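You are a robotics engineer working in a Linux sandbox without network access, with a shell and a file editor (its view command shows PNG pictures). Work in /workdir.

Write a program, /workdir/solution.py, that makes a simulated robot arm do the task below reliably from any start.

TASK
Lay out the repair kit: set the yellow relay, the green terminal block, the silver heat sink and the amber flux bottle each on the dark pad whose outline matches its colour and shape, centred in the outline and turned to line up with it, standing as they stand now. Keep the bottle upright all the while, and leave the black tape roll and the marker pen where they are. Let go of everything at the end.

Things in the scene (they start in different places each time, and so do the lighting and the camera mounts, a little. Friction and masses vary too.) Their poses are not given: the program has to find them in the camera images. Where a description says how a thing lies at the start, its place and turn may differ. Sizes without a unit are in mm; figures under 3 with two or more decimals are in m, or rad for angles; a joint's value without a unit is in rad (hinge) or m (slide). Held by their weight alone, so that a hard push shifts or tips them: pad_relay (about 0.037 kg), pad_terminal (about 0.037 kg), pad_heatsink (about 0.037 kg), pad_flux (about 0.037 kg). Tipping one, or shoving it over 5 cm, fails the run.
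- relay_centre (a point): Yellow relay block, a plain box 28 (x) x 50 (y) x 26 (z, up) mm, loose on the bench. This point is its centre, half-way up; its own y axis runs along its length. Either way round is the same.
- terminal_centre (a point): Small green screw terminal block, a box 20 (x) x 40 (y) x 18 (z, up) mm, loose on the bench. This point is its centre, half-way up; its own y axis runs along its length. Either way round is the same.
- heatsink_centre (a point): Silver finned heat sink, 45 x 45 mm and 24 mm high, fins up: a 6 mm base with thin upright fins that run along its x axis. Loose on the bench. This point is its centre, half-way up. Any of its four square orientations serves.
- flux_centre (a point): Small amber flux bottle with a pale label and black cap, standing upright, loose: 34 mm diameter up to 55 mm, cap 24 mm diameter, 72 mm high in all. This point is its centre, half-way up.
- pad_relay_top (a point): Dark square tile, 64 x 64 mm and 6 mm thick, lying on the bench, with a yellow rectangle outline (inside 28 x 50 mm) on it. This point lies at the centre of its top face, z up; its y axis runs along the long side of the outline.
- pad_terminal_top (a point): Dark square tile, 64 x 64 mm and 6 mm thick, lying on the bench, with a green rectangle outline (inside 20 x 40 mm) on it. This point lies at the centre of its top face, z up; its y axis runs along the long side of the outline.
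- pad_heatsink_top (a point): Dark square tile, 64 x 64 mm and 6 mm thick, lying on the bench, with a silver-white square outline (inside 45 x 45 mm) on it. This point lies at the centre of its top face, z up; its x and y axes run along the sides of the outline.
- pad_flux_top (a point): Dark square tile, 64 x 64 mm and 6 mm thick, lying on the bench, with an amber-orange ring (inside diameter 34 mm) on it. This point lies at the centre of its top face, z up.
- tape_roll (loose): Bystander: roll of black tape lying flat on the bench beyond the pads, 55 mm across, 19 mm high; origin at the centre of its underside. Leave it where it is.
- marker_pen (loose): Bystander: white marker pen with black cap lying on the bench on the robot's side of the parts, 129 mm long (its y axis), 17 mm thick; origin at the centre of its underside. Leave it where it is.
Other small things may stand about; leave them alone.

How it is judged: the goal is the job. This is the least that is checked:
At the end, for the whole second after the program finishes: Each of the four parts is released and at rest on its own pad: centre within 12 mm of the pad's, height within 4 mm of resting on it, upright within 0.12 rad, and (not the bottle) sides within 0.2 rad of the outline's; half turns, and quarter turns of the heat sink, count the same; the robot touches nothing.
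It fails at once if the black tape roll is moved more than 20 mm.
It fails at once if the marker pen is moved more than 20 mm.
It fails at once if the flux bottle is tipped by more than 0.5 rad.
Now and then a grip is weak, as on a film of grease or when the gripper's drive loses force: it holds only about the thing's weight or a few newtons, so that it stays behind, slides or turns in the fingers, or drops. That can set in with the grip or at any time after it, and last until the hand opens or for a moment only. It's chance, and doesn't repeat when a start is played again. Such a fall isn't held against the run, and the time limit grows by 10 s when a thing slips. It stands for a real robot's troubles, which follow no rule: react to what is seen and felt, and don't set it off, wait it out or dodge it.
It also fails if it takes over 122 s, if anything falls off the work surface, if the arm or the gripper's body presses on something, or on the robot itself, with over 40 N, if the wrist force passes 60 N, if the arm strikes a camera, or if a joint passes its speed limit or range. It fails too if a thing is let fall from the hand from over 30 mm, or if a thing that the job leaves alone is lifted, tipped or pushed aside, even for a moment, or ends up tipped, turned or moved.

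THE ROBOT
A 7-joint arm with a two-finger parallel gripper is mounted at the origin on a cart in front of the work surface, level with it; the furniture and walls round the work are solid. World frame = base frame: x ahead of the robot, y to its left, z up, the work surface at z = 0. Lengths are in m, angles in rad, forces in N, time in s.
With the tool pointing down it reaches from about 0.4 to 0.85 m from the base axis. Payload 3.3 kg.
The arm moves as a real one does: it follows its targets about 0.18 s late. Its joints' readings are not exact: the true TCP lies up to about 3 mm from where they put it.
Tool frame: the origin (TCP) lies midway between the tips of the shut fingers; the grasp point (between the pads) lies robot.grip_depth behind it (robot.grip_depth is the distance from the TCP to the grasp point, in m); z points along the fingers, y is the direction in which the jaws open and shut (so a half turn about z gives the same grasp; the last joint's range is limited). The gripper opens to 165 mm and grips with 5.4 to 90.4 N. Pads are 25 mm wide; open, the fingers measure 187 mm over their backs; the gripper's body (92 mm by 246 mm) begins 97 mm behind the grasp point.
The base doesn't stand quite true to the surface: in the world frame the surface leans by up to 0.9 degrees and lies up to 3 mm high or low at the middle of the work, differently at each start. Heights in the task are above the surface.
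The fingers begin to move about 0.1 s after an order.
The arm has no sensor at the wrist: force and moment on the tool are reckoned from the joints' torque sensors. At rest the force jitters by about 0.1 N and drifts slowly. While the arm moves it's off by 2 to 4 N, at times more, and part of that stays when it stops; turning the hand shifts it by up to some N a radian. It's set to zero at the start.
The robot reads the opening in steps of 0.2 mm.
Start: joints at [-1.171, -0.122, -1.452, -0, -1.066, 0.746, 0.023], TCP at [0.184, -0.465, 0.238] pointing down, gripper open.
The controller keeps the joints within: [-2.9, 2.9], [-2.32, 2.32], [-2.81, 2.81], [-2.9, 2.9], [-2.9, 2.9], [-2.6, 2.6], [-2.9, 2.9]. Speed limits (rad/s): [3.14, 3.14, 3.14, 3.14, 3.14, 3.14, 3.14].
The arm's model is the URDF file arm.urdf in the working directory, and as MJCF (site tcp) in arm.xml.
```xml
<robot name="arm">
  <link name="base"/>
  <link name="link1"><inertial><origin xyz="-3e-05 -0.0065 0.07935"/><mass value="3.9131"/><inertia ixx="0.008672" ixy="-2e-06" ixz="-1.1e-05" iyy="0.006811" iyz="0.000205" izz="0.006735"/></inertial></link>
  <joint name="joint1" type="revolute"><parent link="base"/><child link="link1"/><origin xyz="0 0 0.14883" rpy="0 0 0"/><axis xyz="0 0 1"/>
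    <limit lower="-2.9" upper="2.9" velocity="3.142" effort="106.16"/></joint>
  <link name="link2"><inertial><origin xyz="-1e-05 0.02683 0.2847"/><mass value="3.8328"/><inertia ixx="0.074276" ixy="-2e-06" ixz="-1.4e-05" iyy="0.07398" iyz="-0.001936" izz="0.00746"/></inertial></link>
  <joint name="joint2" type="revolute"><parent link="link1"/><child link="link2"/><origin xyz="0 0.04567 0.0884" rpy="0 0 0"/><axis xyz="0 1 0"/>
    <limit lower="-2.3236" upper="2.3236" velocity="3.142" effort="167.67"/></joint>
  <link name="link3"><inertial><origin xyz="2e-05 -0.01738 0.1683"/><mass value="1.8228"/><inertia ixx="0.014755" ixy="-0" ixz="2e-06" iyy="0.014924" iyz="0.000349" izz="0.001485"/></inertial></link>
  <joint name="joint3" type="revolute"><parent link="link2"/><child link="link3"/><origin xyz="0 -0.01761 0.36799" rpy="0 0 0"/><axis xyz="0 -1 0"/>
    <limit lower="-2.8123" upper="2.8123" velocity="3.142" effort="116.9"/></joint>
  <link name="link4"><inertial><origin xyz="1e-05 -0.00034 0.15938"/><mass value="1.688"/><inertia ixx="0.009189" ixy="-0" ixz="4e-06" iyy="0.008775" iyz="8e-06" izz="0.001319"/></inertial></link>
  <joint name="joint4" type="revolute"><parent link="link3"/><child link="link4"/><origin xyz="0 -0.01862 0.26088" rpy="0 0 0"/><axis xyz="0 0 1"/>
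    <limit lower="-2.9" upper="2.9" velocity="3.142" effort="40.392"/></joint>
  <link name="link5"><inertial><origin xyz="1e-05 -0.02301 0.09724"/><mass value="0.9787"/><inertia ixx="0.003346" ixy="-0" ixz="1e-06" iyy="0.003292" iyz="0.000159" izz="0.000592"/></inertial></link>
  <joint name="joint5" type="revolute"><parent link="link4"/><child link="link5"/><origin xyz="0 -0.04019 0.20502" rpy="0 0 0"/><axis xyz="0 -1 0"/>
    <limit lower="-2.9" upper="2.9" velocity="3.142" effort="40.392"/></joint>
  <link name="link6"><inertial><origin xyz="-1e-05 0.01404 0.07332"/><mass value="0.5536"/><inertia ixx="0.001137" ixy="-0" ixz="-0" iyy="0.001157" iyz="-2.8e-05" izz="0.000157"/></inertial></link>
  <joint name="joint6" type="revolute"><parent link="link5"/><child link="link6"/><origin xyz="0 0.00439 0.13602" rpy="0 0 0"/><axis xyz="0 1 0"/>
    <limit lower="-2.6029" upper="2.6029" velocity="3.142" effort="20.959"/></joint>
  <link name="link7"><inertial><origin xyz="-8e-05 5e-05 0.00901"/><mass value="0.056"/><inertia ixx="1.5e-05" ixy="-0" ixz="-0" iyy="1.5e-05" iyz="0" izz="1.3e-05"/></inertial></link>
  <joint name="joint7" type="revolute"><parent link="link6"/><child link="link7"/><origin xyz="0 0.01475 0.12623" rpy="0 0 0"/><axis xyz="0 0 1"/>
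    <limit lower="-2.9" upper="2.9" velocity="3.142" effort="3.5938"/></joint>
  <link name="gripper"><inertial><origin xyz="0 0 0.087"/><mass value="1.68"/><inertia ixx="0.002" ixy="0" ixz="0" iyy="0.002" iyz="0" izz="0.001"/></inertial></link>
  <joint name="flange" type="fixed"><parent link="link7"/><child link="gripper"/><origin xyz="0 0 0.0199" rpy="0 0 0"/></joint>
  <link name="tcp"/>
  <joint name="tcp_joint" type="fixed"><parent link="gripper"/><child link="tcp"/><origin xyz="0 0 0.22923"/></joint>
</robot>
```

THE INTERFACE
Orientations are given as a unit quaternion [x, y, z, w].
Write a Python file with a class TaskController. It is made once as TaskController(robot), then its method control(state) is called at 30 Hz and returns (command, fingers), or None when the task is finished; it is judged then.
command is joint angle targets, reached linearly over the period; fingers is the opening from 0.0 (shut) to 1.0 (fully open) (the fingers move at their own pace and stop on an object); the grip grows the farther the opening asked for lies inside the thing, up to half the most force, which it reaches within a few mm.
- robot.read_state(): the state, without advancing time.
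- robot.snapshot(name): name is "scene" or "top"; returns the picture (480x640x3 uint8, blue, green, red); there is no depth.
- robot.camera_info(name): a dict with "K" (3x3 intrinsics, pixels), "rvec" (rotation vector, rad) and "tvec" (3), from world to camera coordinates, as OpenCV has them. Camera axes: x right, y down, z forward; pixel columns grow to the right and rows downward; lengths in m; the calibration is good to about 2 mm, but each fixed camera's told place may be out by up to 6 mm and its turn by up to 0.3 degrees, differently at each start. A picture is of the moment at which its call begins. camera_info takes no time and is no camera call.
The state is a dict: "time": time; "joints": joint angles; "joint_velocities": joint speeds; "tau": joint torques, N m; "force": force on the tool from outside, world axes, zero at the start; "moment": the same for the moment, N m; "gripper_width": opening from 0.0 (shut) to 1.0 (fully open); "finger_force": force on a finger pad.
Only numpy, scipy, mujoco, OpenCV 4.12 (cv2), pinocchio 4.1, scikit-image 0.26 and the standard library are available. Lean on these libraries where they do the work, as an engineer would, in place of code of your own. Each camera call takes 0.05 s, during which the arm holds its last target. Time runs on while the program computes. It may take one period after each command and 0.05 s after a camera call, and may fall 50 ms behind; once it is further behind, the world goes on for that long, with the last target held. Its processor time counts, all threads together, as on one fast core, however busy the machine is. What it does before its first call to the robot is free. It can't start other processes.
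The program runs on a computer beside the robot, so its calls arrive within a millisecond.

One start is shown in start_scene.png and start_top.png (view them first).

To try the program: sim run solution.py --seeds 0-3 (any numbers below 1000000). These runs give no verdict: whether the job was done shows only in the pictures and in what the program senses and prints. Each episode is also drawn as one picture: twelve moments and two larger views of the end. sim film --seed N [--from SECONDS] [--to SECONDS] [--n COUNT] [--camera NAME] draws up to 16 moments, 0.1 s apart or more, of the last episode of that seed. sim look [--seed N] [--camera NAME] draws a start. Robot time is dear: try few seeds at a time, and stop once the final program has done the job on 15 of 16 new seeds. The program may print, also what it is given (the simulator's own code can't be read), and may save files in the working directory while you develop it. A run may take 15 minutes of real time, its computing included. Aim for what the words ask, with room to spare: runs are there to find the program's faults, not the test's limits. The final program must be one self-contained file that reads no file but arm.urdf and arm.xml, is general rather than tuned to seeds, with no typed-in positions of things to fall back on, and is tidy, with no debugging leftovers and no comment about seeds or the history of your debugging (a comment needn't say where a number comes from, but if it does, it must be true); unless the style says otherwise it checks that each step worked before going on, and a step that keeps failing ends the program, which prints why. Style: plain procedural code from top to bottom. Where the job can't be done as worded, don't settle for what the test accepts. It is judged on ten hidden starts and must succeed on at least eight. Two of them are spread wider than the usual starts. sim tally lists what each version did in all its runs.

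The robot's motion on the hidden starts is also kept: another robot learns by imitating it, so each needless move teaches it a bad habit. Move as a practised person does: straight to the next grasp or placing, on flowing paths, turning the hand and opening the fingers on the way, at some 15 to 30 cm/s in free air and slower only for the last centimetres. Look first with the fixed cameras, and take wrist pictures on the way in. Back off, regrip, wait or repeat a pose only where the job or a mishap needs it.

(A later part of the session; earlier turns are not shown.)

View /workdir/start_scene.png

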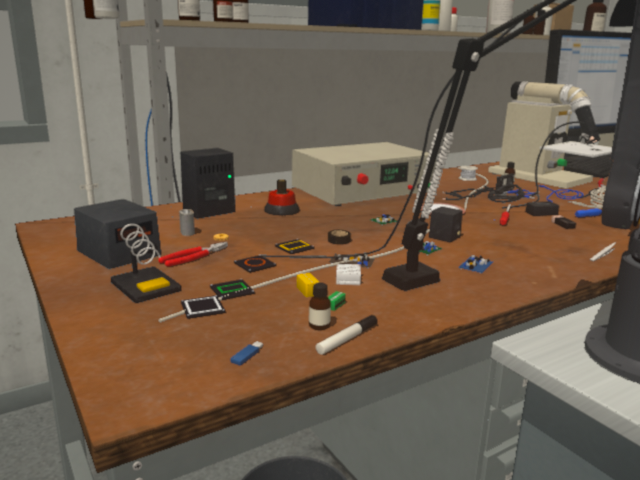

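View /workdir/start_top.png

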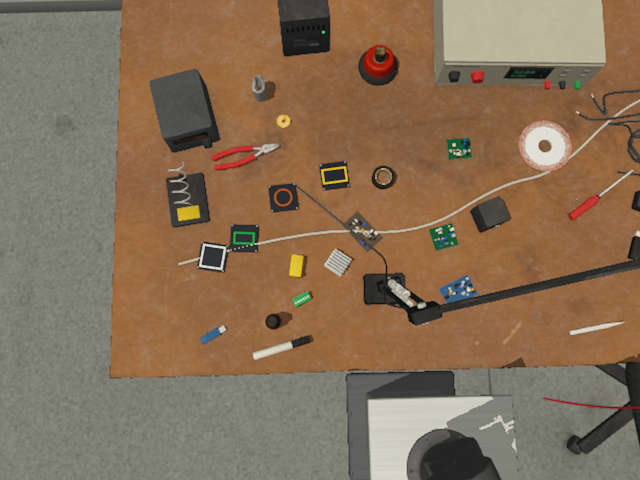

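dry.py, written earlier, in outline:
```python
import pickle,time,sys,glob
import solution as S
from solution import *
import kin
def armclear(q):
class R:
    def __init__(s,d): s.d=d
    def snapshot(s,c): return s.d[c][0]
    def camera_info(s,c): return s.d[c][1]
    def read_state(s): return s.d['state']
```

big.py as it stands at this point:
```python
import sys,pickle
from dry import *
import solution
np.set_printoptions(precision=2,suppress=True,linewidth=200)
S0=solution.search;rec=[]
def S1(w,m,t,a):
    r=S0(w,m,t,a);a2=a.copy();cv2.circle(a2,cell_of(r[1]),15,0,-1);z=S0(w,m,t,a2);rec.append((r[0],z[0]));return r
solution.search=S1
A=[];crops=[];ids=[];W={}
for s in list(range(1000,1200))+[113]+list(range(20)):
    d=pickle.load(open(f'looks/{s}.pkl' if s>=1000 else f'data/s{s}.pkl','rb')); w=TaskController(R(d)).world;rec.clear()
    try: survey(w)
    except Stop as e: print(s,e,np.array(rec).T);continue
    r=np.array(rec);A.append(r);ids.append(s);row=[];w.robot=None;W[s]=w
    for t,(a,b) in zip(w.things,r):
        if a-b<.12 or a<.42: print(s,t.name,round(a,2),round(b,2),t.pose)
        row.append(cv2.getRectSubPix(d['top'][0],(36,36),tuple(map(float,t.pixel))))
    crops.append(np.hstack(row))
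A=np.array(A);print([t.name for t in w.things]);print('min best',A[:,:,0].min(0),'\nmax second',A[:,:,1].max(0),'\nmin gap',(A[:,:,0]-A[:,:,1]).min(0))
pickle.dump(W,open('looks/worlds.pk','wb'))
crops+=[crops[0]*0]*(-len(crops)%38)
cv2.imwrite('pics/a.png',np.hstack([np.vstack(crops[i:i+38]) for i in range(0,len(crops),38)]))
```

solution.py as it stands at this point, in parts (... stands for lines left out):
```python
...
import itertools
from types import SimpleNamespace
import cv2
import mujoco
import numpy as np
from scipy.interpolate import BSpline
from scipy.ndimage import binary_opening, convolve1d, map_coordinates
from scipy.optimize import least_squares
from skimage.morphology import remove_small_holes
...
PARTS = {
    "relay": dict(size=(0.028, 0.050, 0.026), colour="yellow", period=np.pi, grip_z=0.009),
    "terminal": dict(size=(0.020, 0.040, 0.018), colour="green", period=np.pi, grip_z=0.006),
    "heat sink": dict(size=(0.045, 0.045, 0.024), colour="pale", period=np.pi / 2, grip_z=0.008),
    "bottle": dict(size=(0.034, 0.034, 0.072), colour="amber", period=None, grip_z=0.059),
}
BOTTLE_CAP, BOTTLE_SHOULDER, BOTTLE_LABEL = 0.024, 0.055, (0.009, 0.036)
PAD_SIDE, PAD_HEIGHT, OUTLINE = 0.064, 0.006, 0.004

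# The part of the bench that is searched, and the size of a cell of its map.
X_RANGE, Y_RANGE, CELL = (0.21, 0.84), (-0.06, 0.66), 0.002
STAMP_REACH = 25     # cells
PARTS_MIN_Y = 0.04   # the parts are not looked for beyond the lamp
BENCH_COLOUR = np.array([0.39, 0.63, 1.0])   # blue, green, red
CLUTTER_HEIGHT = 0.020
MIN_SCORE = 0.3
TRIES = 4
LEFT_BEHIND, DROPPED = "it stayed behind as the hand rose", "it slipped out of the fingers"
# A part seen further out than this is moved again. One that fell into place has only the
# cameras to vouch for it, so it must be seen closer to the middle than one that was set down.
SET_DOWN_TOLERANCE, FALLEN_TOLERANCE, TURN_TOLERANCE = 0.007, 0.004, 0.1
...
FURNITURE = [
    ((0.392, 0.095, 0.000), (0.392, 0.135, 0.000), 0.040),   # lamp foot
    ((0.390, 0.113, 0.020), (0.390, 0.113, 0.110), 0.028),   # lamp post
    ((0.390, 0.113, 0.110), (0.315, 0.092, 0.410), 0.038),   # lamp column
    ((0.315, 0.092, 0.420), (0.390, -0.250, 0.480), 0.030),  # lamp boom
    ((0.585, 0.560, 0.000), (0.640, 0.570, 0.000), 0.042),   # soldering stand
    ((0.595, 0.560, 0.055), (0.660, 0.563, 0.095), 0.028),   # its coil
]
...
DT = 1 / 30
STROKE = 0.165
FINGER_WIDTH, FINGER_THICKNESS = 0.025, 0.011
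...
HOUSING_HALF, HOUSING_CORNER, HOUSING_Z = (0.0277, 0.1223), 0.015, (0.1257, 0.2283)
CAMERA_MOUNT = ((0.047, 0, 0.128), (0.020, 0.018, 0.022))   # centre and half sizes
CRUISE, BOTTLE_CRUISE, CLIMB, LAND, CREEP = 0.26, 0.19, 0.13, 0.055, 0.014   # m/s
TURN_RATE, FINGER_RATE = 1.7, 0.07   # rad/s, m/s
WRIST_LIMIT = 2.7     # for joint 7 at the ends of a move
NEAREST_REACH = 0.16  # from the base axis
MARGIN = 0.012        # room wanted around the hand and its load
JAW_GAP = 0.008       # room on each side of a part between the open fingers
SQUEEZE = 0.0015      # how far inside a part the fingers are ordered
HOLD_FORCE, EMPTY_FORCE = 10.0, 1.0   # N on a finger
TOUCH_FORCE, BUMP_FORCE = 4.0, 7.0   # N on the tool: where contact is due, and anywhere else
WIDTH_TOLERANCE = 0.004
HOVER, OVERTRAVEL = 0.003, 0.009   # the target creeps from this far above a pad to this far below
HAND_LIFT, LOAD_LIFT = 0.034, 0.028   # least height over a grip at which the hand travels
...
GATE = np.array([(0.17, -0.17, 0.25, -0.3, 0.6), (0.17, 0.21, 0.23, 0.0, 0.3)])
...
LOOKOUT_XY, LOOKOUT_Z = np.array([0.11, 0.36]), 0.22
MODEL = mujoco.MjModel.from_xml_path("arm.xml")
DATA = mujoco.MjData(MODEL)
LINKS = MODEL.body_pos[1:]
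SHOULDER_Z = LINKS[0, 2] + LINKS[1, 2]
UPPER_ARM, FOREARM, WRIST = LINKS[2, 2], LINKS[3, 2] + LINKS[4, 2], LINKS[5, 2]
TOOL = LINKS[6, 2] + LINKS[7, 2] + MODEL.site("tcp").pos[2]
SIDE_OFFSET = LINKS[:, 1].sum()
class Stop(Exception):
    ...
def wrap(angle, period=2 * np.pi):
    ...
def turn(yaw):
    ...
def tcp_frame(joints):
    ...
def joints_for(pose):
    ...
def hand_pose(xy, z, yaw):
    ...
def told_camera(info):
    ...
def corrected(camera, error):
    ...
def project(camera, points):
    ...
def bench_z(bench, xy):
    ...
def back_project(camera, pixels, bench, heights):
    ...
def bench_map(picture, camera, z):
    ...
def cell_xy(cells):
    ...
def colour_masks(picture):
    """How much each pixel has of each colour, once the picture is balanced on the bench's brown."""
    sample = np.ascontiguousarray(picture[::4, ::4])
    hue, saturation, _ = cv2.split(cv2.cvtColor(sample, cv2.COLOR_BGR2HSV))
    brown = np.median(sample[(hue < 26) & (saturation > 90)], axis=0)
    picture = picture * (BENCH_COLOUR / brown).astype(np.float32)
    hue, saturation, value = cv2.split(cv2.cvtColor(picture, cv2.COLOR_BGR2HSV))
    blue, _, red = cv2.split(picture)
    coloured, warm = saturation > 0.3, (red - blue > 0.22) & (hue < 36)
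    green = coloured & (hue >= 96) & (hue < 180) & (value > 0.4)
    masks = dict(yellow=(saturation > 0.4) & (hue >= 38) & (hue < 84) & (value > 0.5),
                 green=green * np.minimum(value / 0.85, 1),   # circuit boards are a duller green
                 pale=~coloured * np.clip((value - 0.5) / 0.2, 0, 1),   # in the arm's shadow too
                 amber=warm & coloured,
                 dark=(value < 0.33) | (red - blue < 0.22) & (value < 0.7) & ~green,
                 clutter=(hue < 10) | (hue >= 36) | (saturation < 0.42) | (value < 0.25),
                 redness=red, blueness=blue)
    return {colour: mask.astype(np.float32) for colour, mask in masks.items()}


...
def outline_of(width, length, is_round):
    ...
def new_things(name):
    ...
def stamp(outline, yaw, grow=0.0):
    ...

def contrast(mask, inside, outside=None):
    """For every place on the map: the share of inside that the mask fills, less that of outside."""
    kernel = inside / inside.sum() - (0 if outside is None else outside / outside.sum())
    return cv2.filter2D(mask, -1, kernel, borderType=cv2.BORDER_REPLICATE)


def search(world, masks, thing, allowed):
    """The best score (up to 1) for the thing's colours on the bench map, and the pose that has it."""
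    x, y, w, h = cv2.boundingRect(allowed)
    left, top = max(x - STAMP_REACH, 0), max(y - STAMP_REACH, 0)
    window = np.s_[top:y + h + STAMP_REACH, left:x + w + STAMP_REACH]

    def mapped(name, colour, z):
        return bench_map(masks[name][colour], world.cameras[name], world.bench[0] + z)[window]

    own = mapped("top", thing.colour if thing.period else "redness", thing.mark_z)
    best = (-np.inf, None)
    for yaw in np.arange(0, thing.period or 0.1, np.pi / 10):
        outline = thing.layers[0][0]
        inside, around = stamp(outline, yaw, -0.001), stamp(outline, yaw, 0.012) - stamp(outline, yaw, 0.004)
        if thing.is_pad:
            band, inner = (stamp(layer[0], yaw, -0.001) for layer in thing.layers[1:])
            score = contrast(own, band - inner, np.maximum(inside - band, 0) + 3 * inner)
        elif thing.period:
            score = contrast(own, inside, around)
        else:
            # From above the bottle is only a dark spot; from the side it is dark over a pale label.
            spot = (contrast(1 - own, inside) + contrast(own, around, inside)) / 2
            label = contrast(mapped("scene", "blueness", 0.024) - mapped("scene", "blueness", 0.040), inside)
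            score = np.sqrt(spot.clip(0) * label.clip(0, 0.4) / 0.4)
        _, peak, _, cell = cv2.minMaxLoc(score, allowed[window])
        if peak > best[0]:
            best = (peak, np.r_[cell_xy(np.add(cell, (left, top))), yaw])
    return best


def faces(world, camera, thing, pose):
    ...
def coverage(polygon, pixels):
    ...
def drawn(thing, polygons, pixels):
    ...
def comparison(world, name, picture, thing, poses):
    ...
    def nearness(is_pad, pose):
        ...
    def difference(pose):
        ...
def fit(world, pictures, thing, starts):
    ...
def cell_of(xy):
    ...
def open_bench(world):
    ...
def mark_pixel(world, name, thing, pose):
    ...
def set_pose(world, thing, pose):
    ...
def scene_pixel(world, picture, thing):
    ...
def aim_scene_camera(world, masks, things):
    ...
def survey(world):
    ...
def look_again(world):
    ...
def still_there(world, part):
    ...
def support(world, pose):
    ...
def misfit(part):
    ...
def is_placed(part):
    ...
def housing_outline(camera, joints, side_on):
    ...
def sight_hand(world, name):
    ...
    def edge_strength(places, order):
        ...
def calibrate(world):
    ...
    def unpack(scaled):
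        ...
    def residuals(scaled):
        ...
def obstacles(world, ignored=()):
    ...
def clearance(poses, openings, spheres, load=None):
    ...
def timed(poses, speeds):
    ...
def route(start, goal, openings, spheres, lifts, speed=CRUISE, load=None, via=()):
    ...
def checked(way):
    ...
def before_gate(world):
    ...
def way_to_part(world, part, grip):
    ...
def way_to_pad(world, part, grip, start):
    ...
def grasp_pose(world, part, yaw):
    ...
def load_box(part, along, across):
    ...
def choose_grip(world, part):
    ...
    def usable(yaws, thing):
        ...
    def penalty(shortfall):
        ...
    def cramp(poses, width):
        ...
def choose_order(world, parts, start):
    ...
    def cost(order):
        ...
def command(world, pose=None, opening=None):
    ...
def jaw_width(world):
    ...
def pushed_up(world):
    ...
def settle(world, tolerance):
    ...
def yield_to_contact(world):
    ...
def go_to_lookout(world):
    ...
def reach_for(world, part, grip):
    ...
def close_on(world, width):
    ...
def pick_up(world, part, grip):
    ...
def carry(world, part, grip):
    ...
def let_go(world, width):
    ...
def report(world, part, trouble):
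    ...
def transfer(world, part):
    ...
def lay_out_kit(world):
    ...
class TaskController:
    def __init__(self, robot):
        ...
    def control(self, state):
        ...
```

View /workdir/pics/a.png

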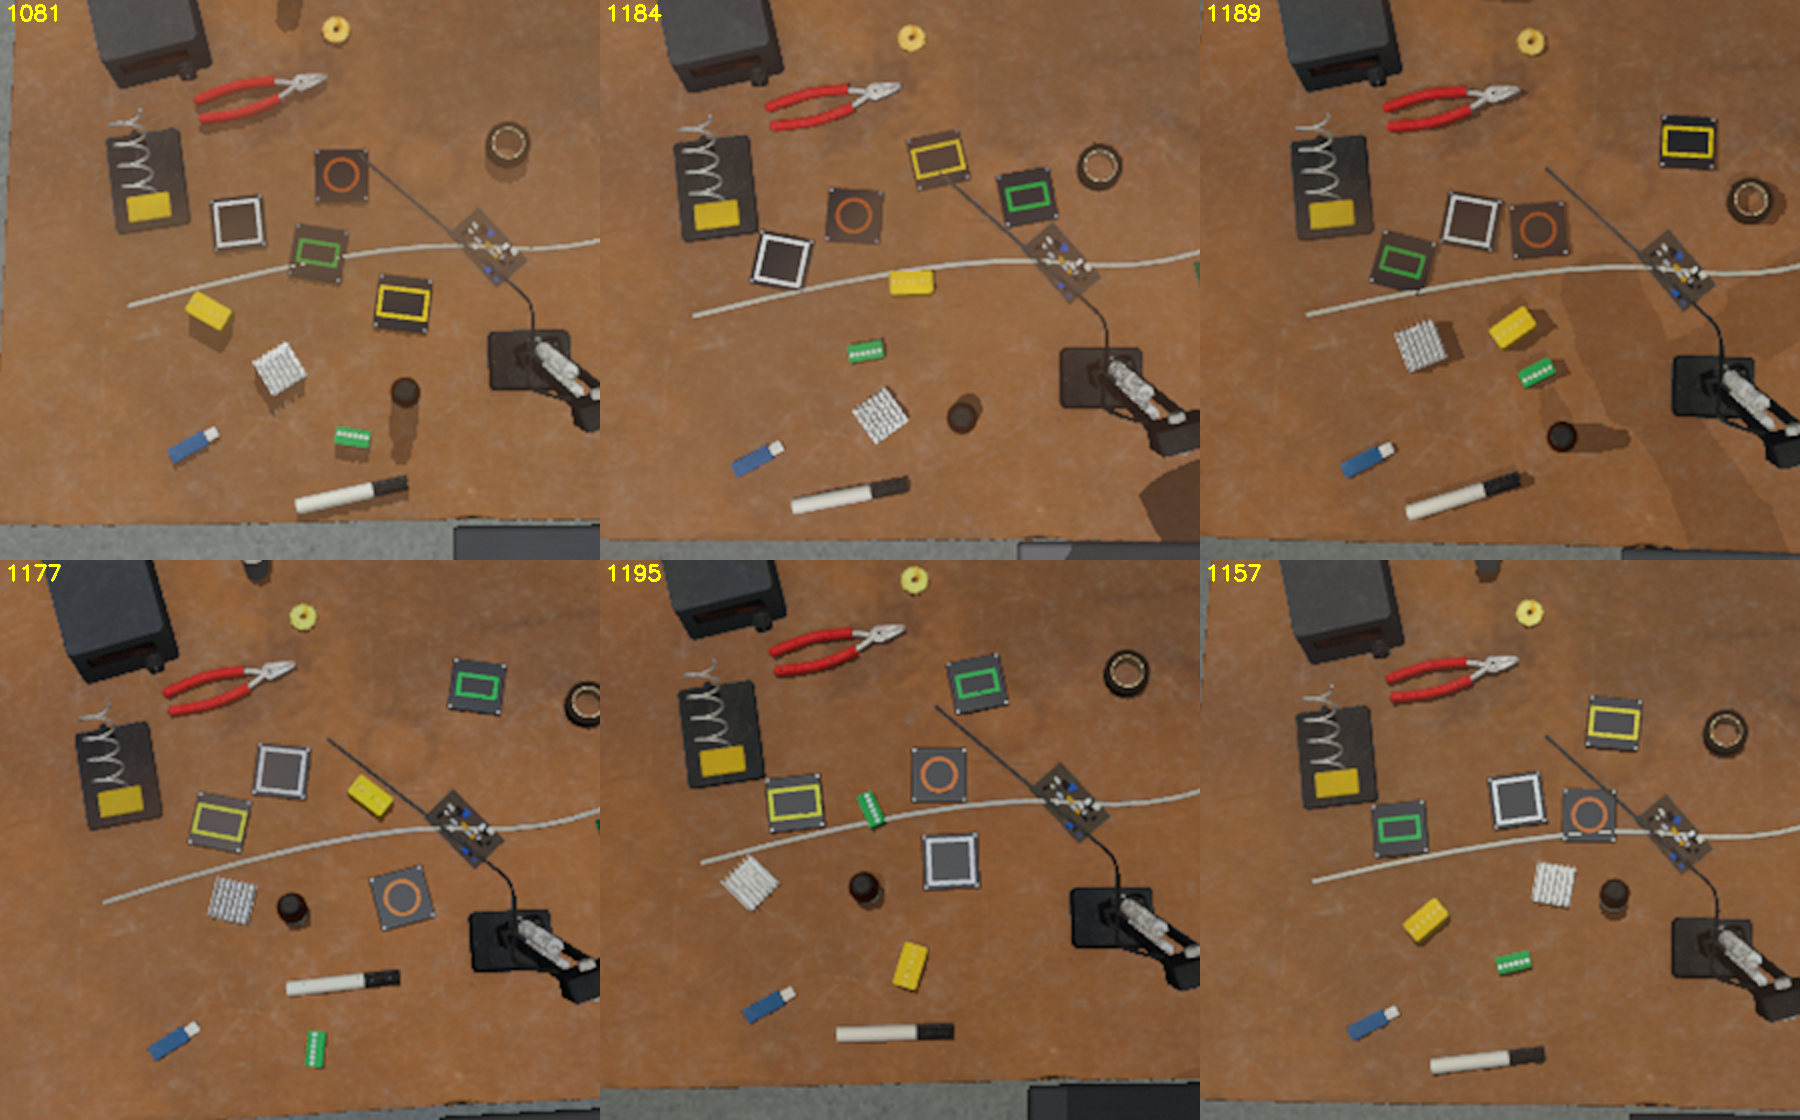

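```bash
cd /workdir && cp looks/worlds.pk looks/worlds_old.pk && cat > col.py <<'P'
import pickle
from dry import *
np.set_printoptions(precision=2,suppress=True,linewidth=200)
W=pickle.load(open('looks/worlds_old.pk','rb'));B={k:[] for k in range(4)};T=[]
for s,w in W.items():
    if s<1000 or s in(1177,1195,1189): continue
    p=cv2.imread(f'looks/{s}_top.png');sample=np.ascontiguousarray(p[::4,::4]);h,sa,_=cv2.split(cv2.cvtColor(sample,cv2.COLOR_BGR2HSV))
    p=p*(BENCH_COLOUR/np.median(sample[(h<26)&(sa>90)],axis=0)).astype(np.float32)
    for k,t in enumerate(w.things[:4]):
        o=(t.layers[1][0]+t.layers[2][0])/2;o=o if k==3 else (o+np.roll(o,1,0))/2
        px=project(w.cameras['top'],np.c_[t.pose[:2]+np.vstack([o,[0,0]])@turn(t.pose[2]).T,np.full(len(o)+1,.006)])
        v=np.array([map_coordinates(p[...,c],px.T[::-1],order=1) for c in range(3)]).T;B[k].append(np.median(v[:-1],0));T.append(v[-1])
for k in B: print(k,np.percentile(B[k],[2,50,98],axis=0).tolist().__len__(),*np.percentile(B[k],[2,50,98],axis=0))
print(*np.percentile(T,[2,50,98],axis=0))
P=np.array([[t.pose for t in w.things] for s,w in W.items() if s not in (1177,1195,1189,113)]);print(P.min(0),P.max(0))
print(np.percentile([len(w.clutter_pixels) for w in W.values()],[0,50,90,99,100]))
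P
python col.py
```

```text
0 3 [0.15 1.09 1.15] [0.24 1.17 1.36] [0.41 1.31 1.55]
1 3 [0.36 0.92 0.15] [0.45 1.02 0.33] [0.62 1.17 0.51]
2 3 [1.06 1.09 1.16] [1.22 1.26 1.35] [1.38 1.4  1.51]
3 3 [0.17 0.49 1.12] [0.25 0.58 1.19] [0.45 0.77 1.34]
[0.26 0.25 0.24] [0.35 0.36 0.4 ] [0.54 0.54 0.6 ]
[[ 0.4   0.13 -0.16]
 [ 0.4   0.13 -0.16]
 [ 0.4   0.12 -0.14]
 [ 0.4   0.12 -0.19]
 [ 0.29  0.21 -0.14]
 [ 0.27  0.2  -0.13]
 [ 0.27  0.21 -0.17]
 [ 0.29  0.2   0.  ]] [[0.7  0.56 2.99]
 [0.71 0.54 2.99]
 [0.7  0.54 1.42]
 [0.7  0.55 1.47]
 [0.57 0.52 2.95]
 [0.57 0.54 2.98]
 [0.58 0.54 1.38]
 [0.56 0.53 0.  ]]
[613.   809.   842.   942.86 966.  ]
```

```bash
cd /workdir && python - <<'P'
s=open('solution.py').read()
def rep(a,b):
    global s
    assert s.count(a)==1,a
    s=s.replace(a,b)
rep('''BENCH_COLOUR = np.array([0.39, 0.63, 1.0])   # blue, green, red
''','''# Colours in a picture that is balanced on the bench, as (blue, green, red).
BENCH_COLOUR, TILE_COLOUR = np.array([0.39, 0.63, 1.0]), (0.35, 0.35, 0.4)
OUTLINE_COLOURS = dict(yellow=(0.25, 1.15, 1.35), green=(0.45, 1.0, 0.35),
                       pale=(1.2, 1.25, 1.35), amber=(0.25, 0.6, 1.2))
''')
rep('''                 amber=warm & coloured,''','''                 amber=warm & coloured,''')
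rep('''                 redness=red, blueness=blue)''','''                 redness=red, blueness=blue, balanced=picture)''')
rep('''def search(world, masks, thing, allowed):''','''def likeness(view, pad, yaw):
    """For every place on the map: its correlation with a drawing of the empty pad. The tiles are
    glossy, and unlike a test for their colours this is not upset by what they reflect."""
    drawing = np.full((2 * STAMP_REACH + 1, 2 * STAMP_REACH + 1, 3), BENCH_COLOUR, np.float32)
    for (outline, _, _), colour in zip(pad.layers, (TILE_COLOUR, OUTLINE_COLOURS[pad.colour], TILE_COLOUR)):
        drawing[stamp(outline, yaw, -0.001) > 0] = colour
    drawing = cv2.GaussianBlur(drawing, (0, 0), 1)[6:-6, 6:-6]
    view = cv2.copyMakeBorder(view, *[STAMP_REACH - 6] * 4, cv2.BORDER_REPLICATE)
    return cv2.matchTemplate(view, drawing, cv2.TM_CCOEFF_NORMED)


def search(world, masks, thing, allowed):''')
rep('''    own = mapped("top", thing.colour if thing.period else "redness", thing.mark_z)''','''    own = mapped("top", "balanced" if thing.is_pad else thing.colour if thing.period else "redness", thing.mark_z)''')
rep('''            band, inner = (stamp(layer[0], yaw, -0.001) for layer in thing.layers[1:])
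            score = contrast(own, band - inner, np.maximum(inside - band, 0) + 3 * inner)
''','''            score = likeness(own, thing, yaw)
''')
open('solution.py','w').write(s)
P
sed -i 's/if a-b<.12 or a<.42/if a-b<.2 or a<.6/' big.py; time python big.py
python - <<'P'
import pickle,time,sys
sys.path.insert(0,'/workdir')
import os;os.chdir('/workdir')
from dry import *
import importlib.util
sp=importlib.util.spec_from_file_location('old','/tmp/solution_v9.py');old=importlib.util.module_from_spec(sp);sp.loader.exec_module(old)
d=pickle.load(open('data/s3.pkl','rb'))
for M in (old,S,old,S):
    w=M.TaskController(R(d)).world;t=time.process_time();M.survey(w);print(time.process_time()-t)
P
```

View /workdir/pics/a.png

```text
1000 heat sink's pad 0.73 0.56 [ 0.52  0.48 -0.13]
1002 bottle 0.81 0.63 [0.42 0.26 0.  ]
1003 heat sink's pad 0.75 0.59 [0.64 0.29 1.39]
1004 heat sink's pad 0.73 0.55 [ 0.58  0.34 -0.14]
1005 heat sink's pad 0.7 0.57 [0.59 0.39 1.41]
1008 heat sink's pad 0.7 0.56 [ 0.41  0.51 -0.15]
1010 heat sink's pad 0.76 0.59 [0.64 0.24 0.18]
1012 relay's pad 0.7 0.56 [0.55 0.28 0.19]
1015 heat sink's pad 0.75 0.58 [0.56 0.4  1.38]
1017 heat sink's pad 0.76 0.57 [0.53 0.48 0.2 ]
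1018 relay's pad 0.68 0.53 [0.5  0.49 0.16]
1020 relay's pad 0.72 0.52 [0.48 0.33 0.11]
1020 terminal's pad 0.76 0.59 [0.49 0.52 0.02]
1020 heat sink's pad 0.74 0.59 [0.54 0.44 0.13]
1021 heat sink's pad 0.7 0.58 [ 0.57  0.34 -0.13]
1021 bottle's pad 0.64 0.48 [0.61 0.24 0.16]
1022 bottle 0.72 0.56 [0.4  0.21 0.  ]
1024 relay's pad 0.73 0.54 [0.51 0.38 0.19]
1025 heat sink's pad 0.68 0.53 [0.55 0.29 0.18]
1026 relay's pad 0.68 0.49 [0.57 0.23 2.9 ]
1026 terminal's pad 0.77 0.58 [0.59 0.35 2.98]
1028 heat sink's pad 0.73 0.57 [ 0.57  0.27 -0.12]
1030 heat sink's pad 0.78 0.59 [0.63 0.32 0.12]
1031 terminal's pad 0.74 0.57 [ 0.68  0.19 -0.1 ]
1031 heat sink's pad 0.68 0.53 [0.63 0.3  1.4 ]
1031 bottle 0.7 0.55 [0.41 0.27 0.  ]
1033 bottle 0.77 0.62 [0.36 0.42 0.  ]
1037 heat sink's pad 0.71 0.53 [0.48 0.49 0.16]
1041 heat sink's pad 0.73 0.56 [0.6  0.3  0.13]
1043 bottle 0.8 0.64 [0.46 0.23 0.  ]
1044 bottle's pad 0.65 0.49 [0.57 0.43 0.15]
1045 heat sink's pad 0.74 0.54 [0.52 0.47 0.12]
1046 bottle 0.71 0.54 [0.41 0.35 0.  ]
1047 heat sink's pad 0.74 0.57 [0.68 0.14 0.17]
1048 relay's pad 0.72 0.55 [ 0.46  0.45 -0.14]
1050 bottle 0.79 0.6 [0.36 0.3  0.  ]
1051 relay's pad 0.69 0.53 [0.52 0.42 2.98]
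1055 heat sink's pad 0.78 0.59 [0.7  0.14 1.37]
1057 heat sink's pad 0.69 0.57 [0.55 0.24 0.14]
1058 relay's pad 0.66 0.51 [0.44 0.37 0.15]
1058 heat sink's pad 0.65 0.56 [ 0.59  0.29 -0.14]
1061 heat sink's pad 0.72 0.56 [0.61 0.35 0.15]
1064 heat sink's pad 0.75 0.55 [0.68 0.14 0.19]
1065 relay's pad 0.72 0.55 [0.55 0.26 0.11]
1065 terminal's pad 0.81 0.63 [0.53 0.47 0.15]
1066 heat sink's pad 0.74 0.6 [0.61 0.23 0.17]
1068 terminal's pad 0.73 0.57 [0.52 0.3  0.15]
1068 bottle's pad 0.61 0.5 [0.53 0.48 0.07]
1070 terminal's pad 0.77 0.6 [0.49 0.38 0.16]
1073 bottle 0.77 0.61 [0.34 0.37 0.  ]
1074 relay's pad 0.69 0.54 [0.46 0.43 0.17]
1076 heat sink's pad 0.74 0.57 [0.56 0.38 0.12]
1077 bottle 0.66 0.5 [0.43 0.49 0.  ]
1079 relay's pad 0.64 0.51 [0.48 0.39 2.98]
1080 bottle 0.74 0.55 [0.45 0.42 0.  ]
1081 terminal's pad 0.75 0.62 [ 0.52  0.36 -0.15]
1081 terminal 0.59 0.09 [ 0.31  0.32 -0.16]
1081 bottle 0.71 0.53 [0.35 0.26 0.  ]
1084 heat sink's pad 0.7 0.56 [0.65 0.28 0.15]
1085 heat sink's pad 0.73 0.57 [0.55 0.26 1.35]
1085 bottle's pad 0.64 0.5 [ 0.47  0.33 -0.07]
1086 terminal's pad 0.71 0.53 [0.5  0.47 0.03]
1087 bottle's pad 0.67 0.49 [ 0.55  0.44 -0.09]
1088 bottle 0.71 0.56 [0.46 0.38 0.  ]
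1089 heat sink's pad 0.72 0.55 [0.63 0.27 0.16]
1092 bottle 0.82 0.65 [0.35 0.42 0.  ]
1096 terminal's pad 0.77 0.57 [ 0.52  0.4  -0.12]
1096 heat sink's pad 0.69 0.57 [0.53 0.48 0.14]
1098 bottle 0.69 0.51 [0.35 0.34 0.  ]
1099 heat sink's pad 0.75 0.55 [0.44 0.54 0.13]
1100 heat sink's pad 0.77 0.58 [0.49 0.33 0.1 ]
1102 bottle 0.79 0.62 [0.35 0.44 0.  ]
1103 relay's pad 0.7 0.53 [ 0.5   0.31 -0.16]
1103 terminal's pad 0.75 0.58 [0.51 0.43 0.16]
1104 bottle 0.76 0.61 [0.36 0.34 0.  ]
1108 heat sink's pad 0.73 0.57 [0.45 0.25 1.4 ]
1109 terminal's pad 0.78 0.63 [0.48 0.36 0.13]
1113 terminal's pad 0.75 0.59 [ 0.56  0.28 -0.12]
1113 heat sink's pad 0.7 0.56 [ 0.58  0.4  -0.14]
1116 heat sink's pad 0.74 0.56 [0.57 0.41 0.16]
1117 terminal's pad 0.81 0.61 [0.53 0.25 2.98]
1118 heat sink's pad 0.73 0.55 [ 0.67  0.15 -0.13]
1121 bottle 0.77 0.58 [0.42 0.22 0.  ]
1122 bottle 0.71 0.53 [0.35 0.37 0.  ]
1123 bottle 0.77 0.57 [0.33 0.4  0.  ]
1124 bottle's pad 0.67 0.49 [0.55 0.27 0.2 ]
1126 heat sink's pad 0.77 0.58 [0.68 0.21 1.37]
1127 bottle 0.73 0.55 [0.44 0.21 0.  ]
1128 relay's pad 0.57 0.43 [0.47 0.36 2.91]
1128 terminal's pad 0.68 0.54 [ 0.52  0.28 -0.1 ]
1130 bottle 0.72 0.53 [0.4  0.41 0.  ]
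1137 terminal's pad 0.71 0.55 [0.53 0.29 0.22]
1137 heat sink's pad 0.71 0.57 [ 0.62  0.13 -0.12]
1137 bottle's pad 0.67 0.49 [0.63 0.28 0.16]
1138 relay's pad 0.69 0.5 [0.52 0.42 2.97]
1138 heat sink's pad 0.72 0.57 [0.47 0.5  0.12]
1141 relay's pad 0.69 0.5 [0.53 0.36 0.14]
1141 heat sink's pad 0.75 0.56 [ 0.62  0.33 -0.13]
1142 terminal's pad 0.76 0.57 [0.61 0.34 0.11]
1142 heat sink's pad 0.7 0.57 [0.55 0.42 1.41]
1146 relay's pad 0.72 0.53 [0.52 0.48 2.92]
1148 terminal's pad 0.74 0.6 [0.49 0.52 2.9 ]
1148 heat sink's pad 0.72 0.55 [0.62 0.35 0.16]
1149 heat sink's pad 0.73 0.59 [ 0.63  0.33 -0.14]
1150 terminal's pad 0.8 0.6 [0.46 0.43 0.18]
1150 heat sink's pad 0.76 0.56 [ 0.47  0.52 -0.13]
1151 heat sink's pad 0.76 0.57 [0.52 0.47 0.1 ]
1151 bottle 0.71 0.51 [0.35 0.27 0.  ]
1157 terminal's pad 0.68 0.52 [0.52 0.48 0.13]
1157 heat sink's pad 0.65 0.58 [0.56 0.34 0.16]
1157 bottle's pad 0.55 0.49 [0.55 0.26 0.01]
1158 relay's pad 0.72 0.54 [0.49 0.4  2.95]
1159 bottle's pad 0.68 0.49 [0.53 0.48 0.11]
1160 bottle 0.72 0.59 [0.49 0.46 0.  ]
1163 heat sink's pad 0.7 0.56 [ 0.52  0.48 -0.13]
1165 relay's pad 0.7 0.51 [0.57 0.4  2.97]
1165 bottle 0.7 0.57 [0.4  0.39 0.  ]
1167 relay's pad 0.71 0.52 [ 0.51  0.44 -0.15]
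1168 terminal's pad 0.74 0.55 [0.47 0.49 0.21]
1168 heat sink's pad 0.72 0.54 [0.65 0.28 0.2 ]
1170 bottle's pad 0.67 0.51 [0.48 0.41 0.  ]
1173 heat sink's pad 0.73 0.58 [ 0.52  0.48 -0.08]
1173 bottle's pad 0.67 0.5 [0.57 0.41 1.44]
1177 heat sink's pad 0.67 0.58 [0.61 0.37 1.41]
1177 bottle's pad 0.7 0.51 [0.45 0.24 0.21]
1178 terminal's pad 0.69 0.53 [0.52 0.42 3.  ]
1178 heat sink's pad 0.7 0.56 [0.61 0.38 1.42]
1178 bottle's pad 0.61 0.48 [0.46 0.49 0.06]
1179 bottle 0.74 0.58 [0.54 0.27 0.  ]
1182 heat sink's pad 0.71 0.53 [0.47 0.51 0.14]
1184 heat sink's pad 0.71 0.58 [0.52 0.48 1.39]
1185 heat sink's pad 0.77 0.59 [ 0.55  0.45 -0.12]
1187 heat sink's pad 0.67 0.56 [0.53 0.47 0.13]
1188 relay's pad 0.69 0.52 [0.56 0.31 0.15]
1188 heat sink's pad 0.72 0.56 [ 0.52  0.47 -0.13]
1189 terminal's pad 0.75 0.58 [0.52 0.47 2.92]
1189 heat sink's pad 0.67 0.52 [ 0.58  0.4  -0.15]
1189 bottle 0.78 0.61 [0.33 0.28 0.  ]
1190 heat sink's pad 0.76 0.57 [0.57 0.42 0.19]
1191 heat sink's pad 0.73 0.61 [ 0.56  0.26 -0.11]
1192 bottle 0.73 0.57 [0.42 0.34 0.  ]
1193 terminal's pad 0.78 0.59 [ 0.44  0.52 -0.12]
1194 heat sink's pad 0.74 0.54 [0.69 0.19 1.4 ]
1195 relay's pad 0.6 0.41 [0.53 0.47 0.1 ]
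1195 terminal's pad 0.73 0.54 [0.67 0.26 0.19]
1195 heat sink's pad 0.78 0.59 [0.46 0.3  0.03]
1195 bottle's pad 0.63 0.49 [ 0.56  0.31 -0.01]
1196 heat sink's pad 0.78 0.58 [0.57 0.39 0.22]
1199 heat sink's pad 0.75 0.56 [0.53 0.36 0.12]
113 bottle's pad 0.69 0.5 [0.54 0.44 0.14]
0 heat sink's pad 0.76 0.58 [0.67 0.22 0.11]
3 terminal 0.58 0.07 [ 0.36  0.25 -0.13]
6 heat sink's pad 0.74 0.57 [0.67 0.23 0.18]
6 bottle 0.74 0.56 [0.49 0.32 0.  ]
8 heat sink's pad 0.77 0.58 [ 0.67  0.13 -0.12]
10 terminal's pad 0.77 0.61 [0.54 0.25 0.17]
12 relay's pad 0.68 0.51 [ 0.46  0.22 -0.16]
13 heat sink's pad 0.73 0.54 [ 0.47  0.48 -0.12]
18 relay's pad 0.73 0.53 [0.45 0.56 2.93]
["relay's pad", "terminal's pad", "heat sink's pad", "bottle's pad", 'relay', 'terminal', 'heat sink', 'bottle']
min best [0.57 0.68 0.65 0.55 0.91 0.58 0.86 0.66] 
max second [0.57 0.66 0.61 0.53 0.59 0.15 0.47 0.65] 
min gap [0.13 0.14 0.07 0.06 0.34 0.5  0.41 0.13]
0.565478513
0.9416526370000002
0.5626947370000002
0.9087729460000005

real	6m19.324s
user	6m17.003s
sys	0m0.486s
```

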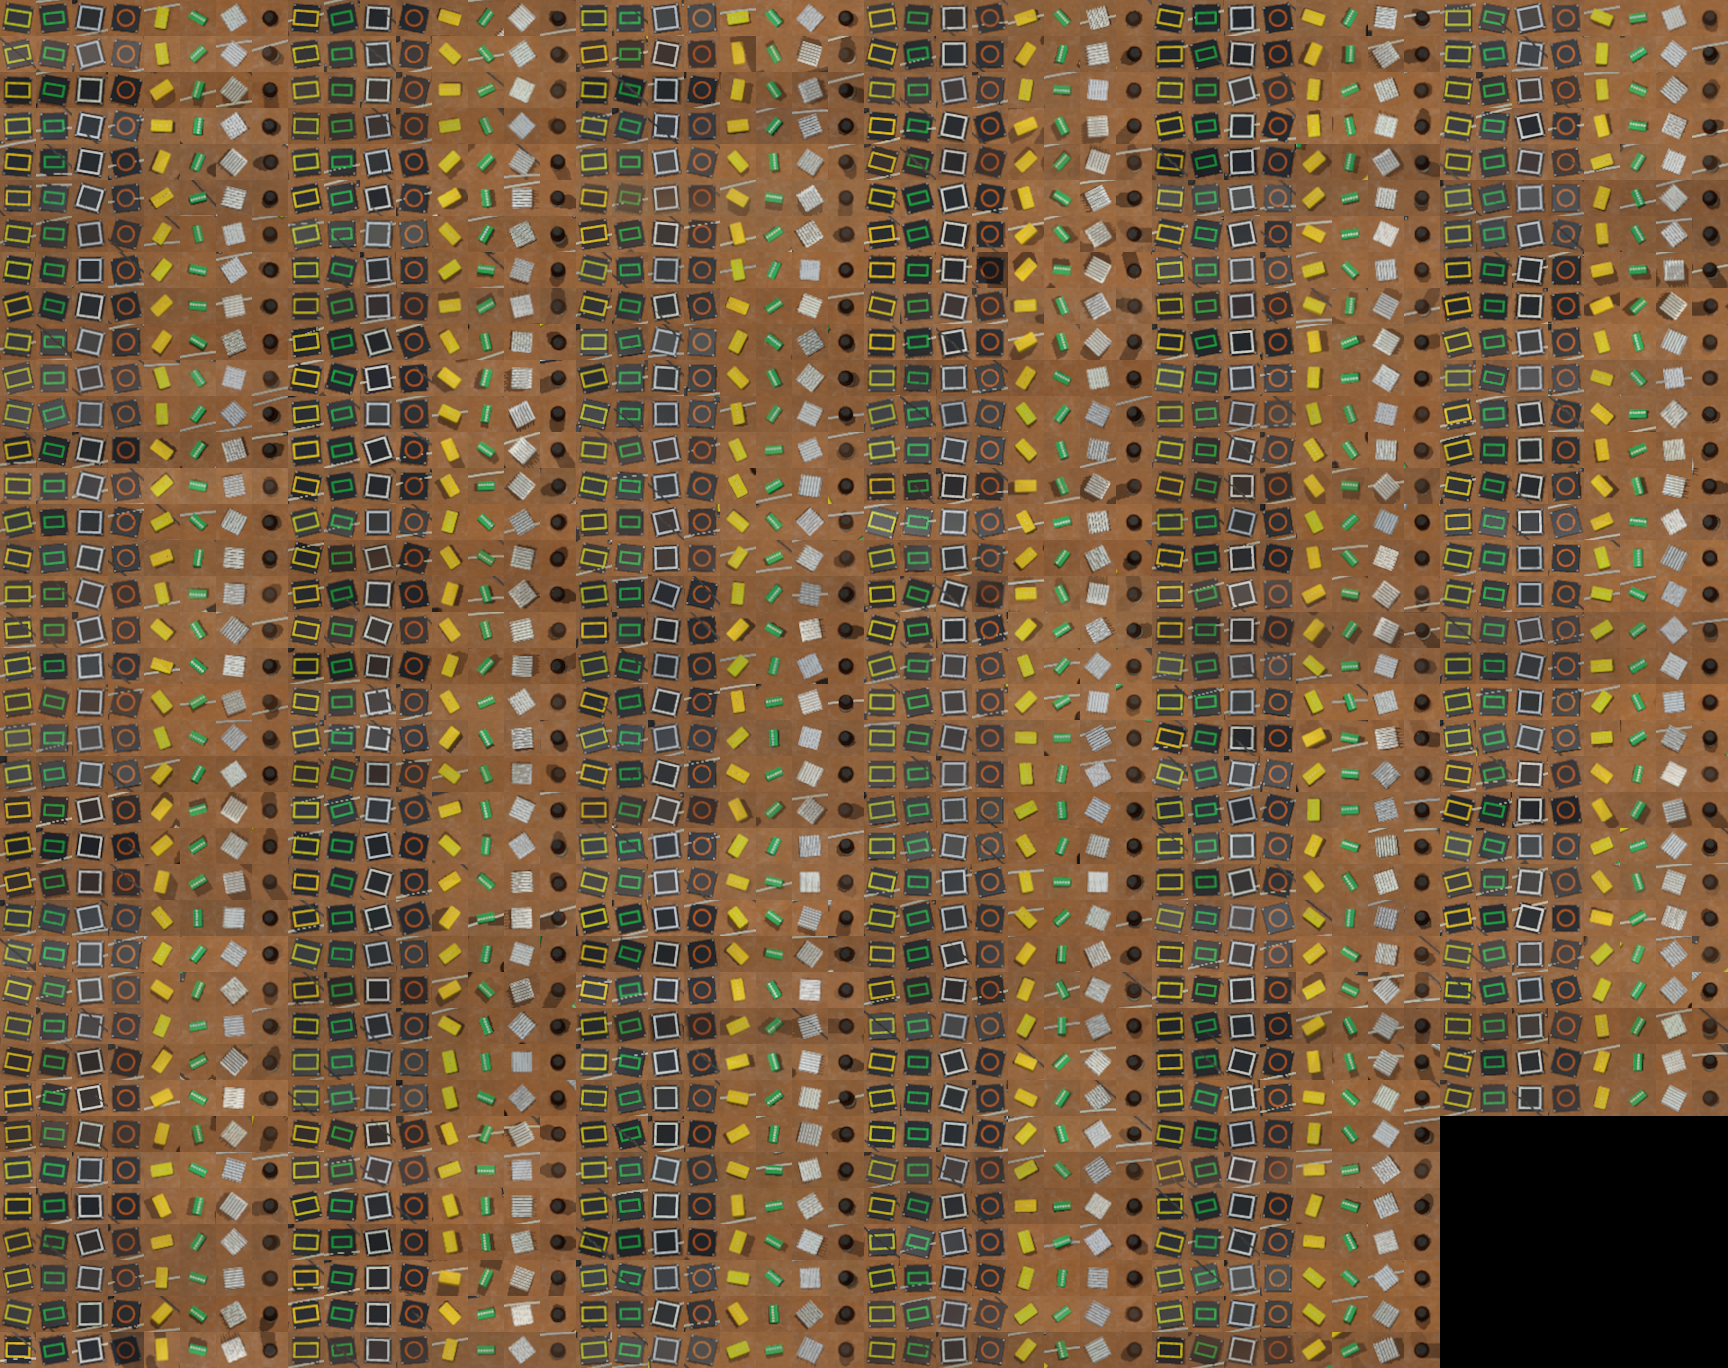

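```bash
cd /workdir && nproc && cat > grid.py <<'P'
import pickle,time,sys
from dry import *
from multiprocessing import Pool
np.set_printoptions(precision=2,suppress=True,linewidth=200)
W=pickle.load(open('looks/worlds.pk','rb'))
ids=[1001,1020,1021,1025,1031,1044,1058,1068,1079,1081,1085,1096,1109,1120,1128,1137,1157,1177,1178,1184,1187,1189,1195,113]+list(range(1002,1020))
V={}
for s in ids:
    d=pickle.load(open(f'looks/{s}.pkl' if s>=1000 else f'data/s{s}.pkl','rb'));w=W[s]
    V[s]=(bench_map(colour_masks(d['top'][0])['balanced'],w.cameras['top'],.006),open_bench(w))
def test(cfg):
    crop,sig,step,n=cfg;A=[];t0=time.process_time()
    for s in ids:
        view,al=V[s];w=W[s];row=[]
        v=cv2.copyMakeBorder(view,*[25-crop]*4,cv2.BORDER_REPLICATE)
        if sig: v=cv2.GaussianBlur(v,(0,0),sig)
        v=np.ascontiguousarray(v[::step,::step])
        for pad in w.things[:4]:
            sc=-1
            for yaw in np.arange(0,pad.period,np.pi/n):
                dr=np.full((51,51,3),BENCH_COLOUR,np.float32)
                for (o,_,_),c in zip(pad.layers,(TILE_COLOUR,OUTLINE_COLOURS[pad.colour],TILE_COLOUR)): dr[stamp(o,yaw,-.001)>0]=c
                dr=np.ascontiguousarray(cv2.GaussianBlur(dr,(0,0),np.hypot(1,sig))[crop:-crop:step,crop:-crop:step])
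                sc=np.maximum(sc,cv2.matchTemplate(v,dr,cv2.TM_CCOEFF_NORMED))
            near=cv2.circle(np.zeros_like(al),cell_of(pad.pose),8,1,-1)[::step,::step]>0
            row.append((sc[near].max(),sc[~near&(al[::step,::step]>0)].max()))
        A.append(row)
    A=np.array(A);return cfg,A[...,0].min(0),A[...,1].max(0),(A[...,0]-A[...,1]).min(0),round((time.process_time()-t0)/len(ids),2)
with Pool(4) as p:
    for r in p.imap(test,[(6,0,1,10),(9,0,1,10),(11,0,1,10),(7,1,2,10),(9,1,2,10),(11,1,2,10),(9,0,2,16),(11,0,2,16),(9,1,2,16),(11,1,2,16),(9,0,2,20),(9,1.5,2,10)]): print(*r)
P
python grid.py
```

```text
4
(6, 0, 1, 10) [0.57 0.68 0.65 0.55] [0.56 0.65 0.59 0.7 ] [0.13 0.14 0.07 0.06] 0.54
(9, 0, 1, 10) [0.66 0.61 0.68 0.57] [0.54 0.49 0.62 0.48] [0.22 0.17 0.08 0.15] 0.53
(11, 0, 1, 10) [0.73 0.64 0.72 0.75] [0.56 0.41 0.67 0.45] [0.23 0.3  0.08 0.36] 0.53
(7, 1, 2, 10) [0.56 0.7  0.68 0.5 ] [0.6  0.67 0.7  0.73] [ 0.09  0.08 -0.   -0.01] 0.12
(9, 1, 2, 10) [0.64 0.67 0.72 0.49] [0.53 0.59 0.71 0.58] [0.18 0.09 0.03 0.03] 0.12
(11, 1, 2, 10) [0.76 0.66 0.76 0.71] [0.54 0.47 0.76 0.45] [0.27 0.26 0.03 0.26] 0.12
(9, 0, 2, 16) [0.66 0.58 0.63 0.46] [0.51 0.52 0.62 0.5 ] [0.21 0.09 0.06 0.03] 0.19
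(11, 0, 2, 16) [0.72 0.6  0.66 0.67] [0.55 0.45 0.68 0.42] [0.25 0.19 0.07 0.25] 0.19
(9, 1, 2, 16) [0.71 0.67 0.73 0.49] [0.53 0.59 0.72 0.58] [0.21 0.09 0.05 0.03] 0.19
(11, 1, 2, 16) [0.82 0.68 0.77 0.71] [0.56 0.48 0.77 0.46] [0.3  0.24 0.05 0.26] 0.19
(9, 0, 2, 20) [0.66 0.58 0.63 0.46] [0.52 0.52 0.62 0.5 ] [0.21 0.08 0.08 0.03] 0.24
(9, 1.5, 2, 10) [0.62 0.7  0.76 0.47] [0.56 0.66 0.79 0.63] [ 0.12  0.07 -0.02 -0.02] 0.12
```

```bash
cd /workdir && python - <<'P'
s=open('grid.py').read()
s=s.replace("crop,sig,step,n=cfg","crop,sig,step,n,wt=cfg;wt=np.float32(wt)")
s=s.replace("for pad in w.things[:4]:\n            sc=-1","for pad,k in zip(w.things[:4],wt):\n            sc=-1;vv=v@k")
s=s.replace("matchTemplate(v,dr,","matchTemplate(vv,dr@k,").replace("return cfg,","return cfg[:4],")
s=s[:s.index("with Pool")]+'''A=[(-1,1,0),(0,1,-.6),(1,0,0),(0,0,1)];B=[(0,1,0),(0,1,-1),(1,.5,-.5),(-1,0,1)];C=[(-.5,1,0),(0,1,0),(1,0,-.2),(0,-.5,1)]
with Pool(4) as p:
    for r in p.imap(test,[(c,g,1,10,w) for w in (A,B,C) for c,g in ((9,0),(11,0),(11,1),(10,0))]): print(*r)
'''
open('grid2.py','w').write(s)
P
python grid2.py
```

```text
(9, 0, 1, 10) [0.75 0.85 0.71 0.7 ] [0.57 0.63 0.54 0.63] [0.25 0.25 0.23 0.18] 0.06
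(11, 0, 1, 10) [0.76 0.85 0.73 0.86] [0.59 0.68 0.67 0.52] [0.22 0.29 0.1  0.41] 0.05
(11, 1, 1, 10) [0.83 0.9  0.82 0.87] [0.61 0.7  0.77 0.55] [0.24 0.29 0.08 0.36] 0.05
(10, 0, 1, 10) [0.75 0.85 0.7  0.8 ] [0.58 0.66 0.57 0.53] [0.23 0.27 0.18 0.34] 0.05
(9, 0, 1, 10) [0.71 0.85 0.72 0.82] [0.55 0.72 0.55 0.59] [0.21 0.17 0.25 0.28] 0.06
(11, 0, 1, 10) [0.75 0.83 0.73 0.91] [0.6  0.69 0.6  0.48] [0.16 0.18 0.19 0.45] 0.05
(11, 1, 1, 10) [0.82 0.89 0.81 0.93] [0.63 0.72 0.63 0.53] [0.2  0.2  0.2  0.42] 0.05
(10, 0, 1, 10) [0.73 0.84 0.72 0.87] [0.56 0.7  0.55 0.5 ] [0.2  0.18 0.22 0.39] 0.05
(9, 0, 1, 10) [0.74 0.72 0.72 0.8 ] [0.56 0.56 0.56 0.49] [0.25 0.26 0.24 0.36] 0.06
(11, 0, 1, 10) [0.75 0.79 0.73 0.91] [0.58 0.6  0.6  0.45] [0.21 0.26 0.2  0.5 ] 0.05
(11, 1, 1, 10) [0.83 0.82 0.81 0.92] [0.6  0.59 0.68 0.5 ] [0.24 0.28 0.17 0.46] 0.05
(10, 0, 1, 10) [0.75 0.76 0.71 0.86] [0.57 0.58 0.56 0.47] [0.23 0.26 0.22 0.45] 0.05
```

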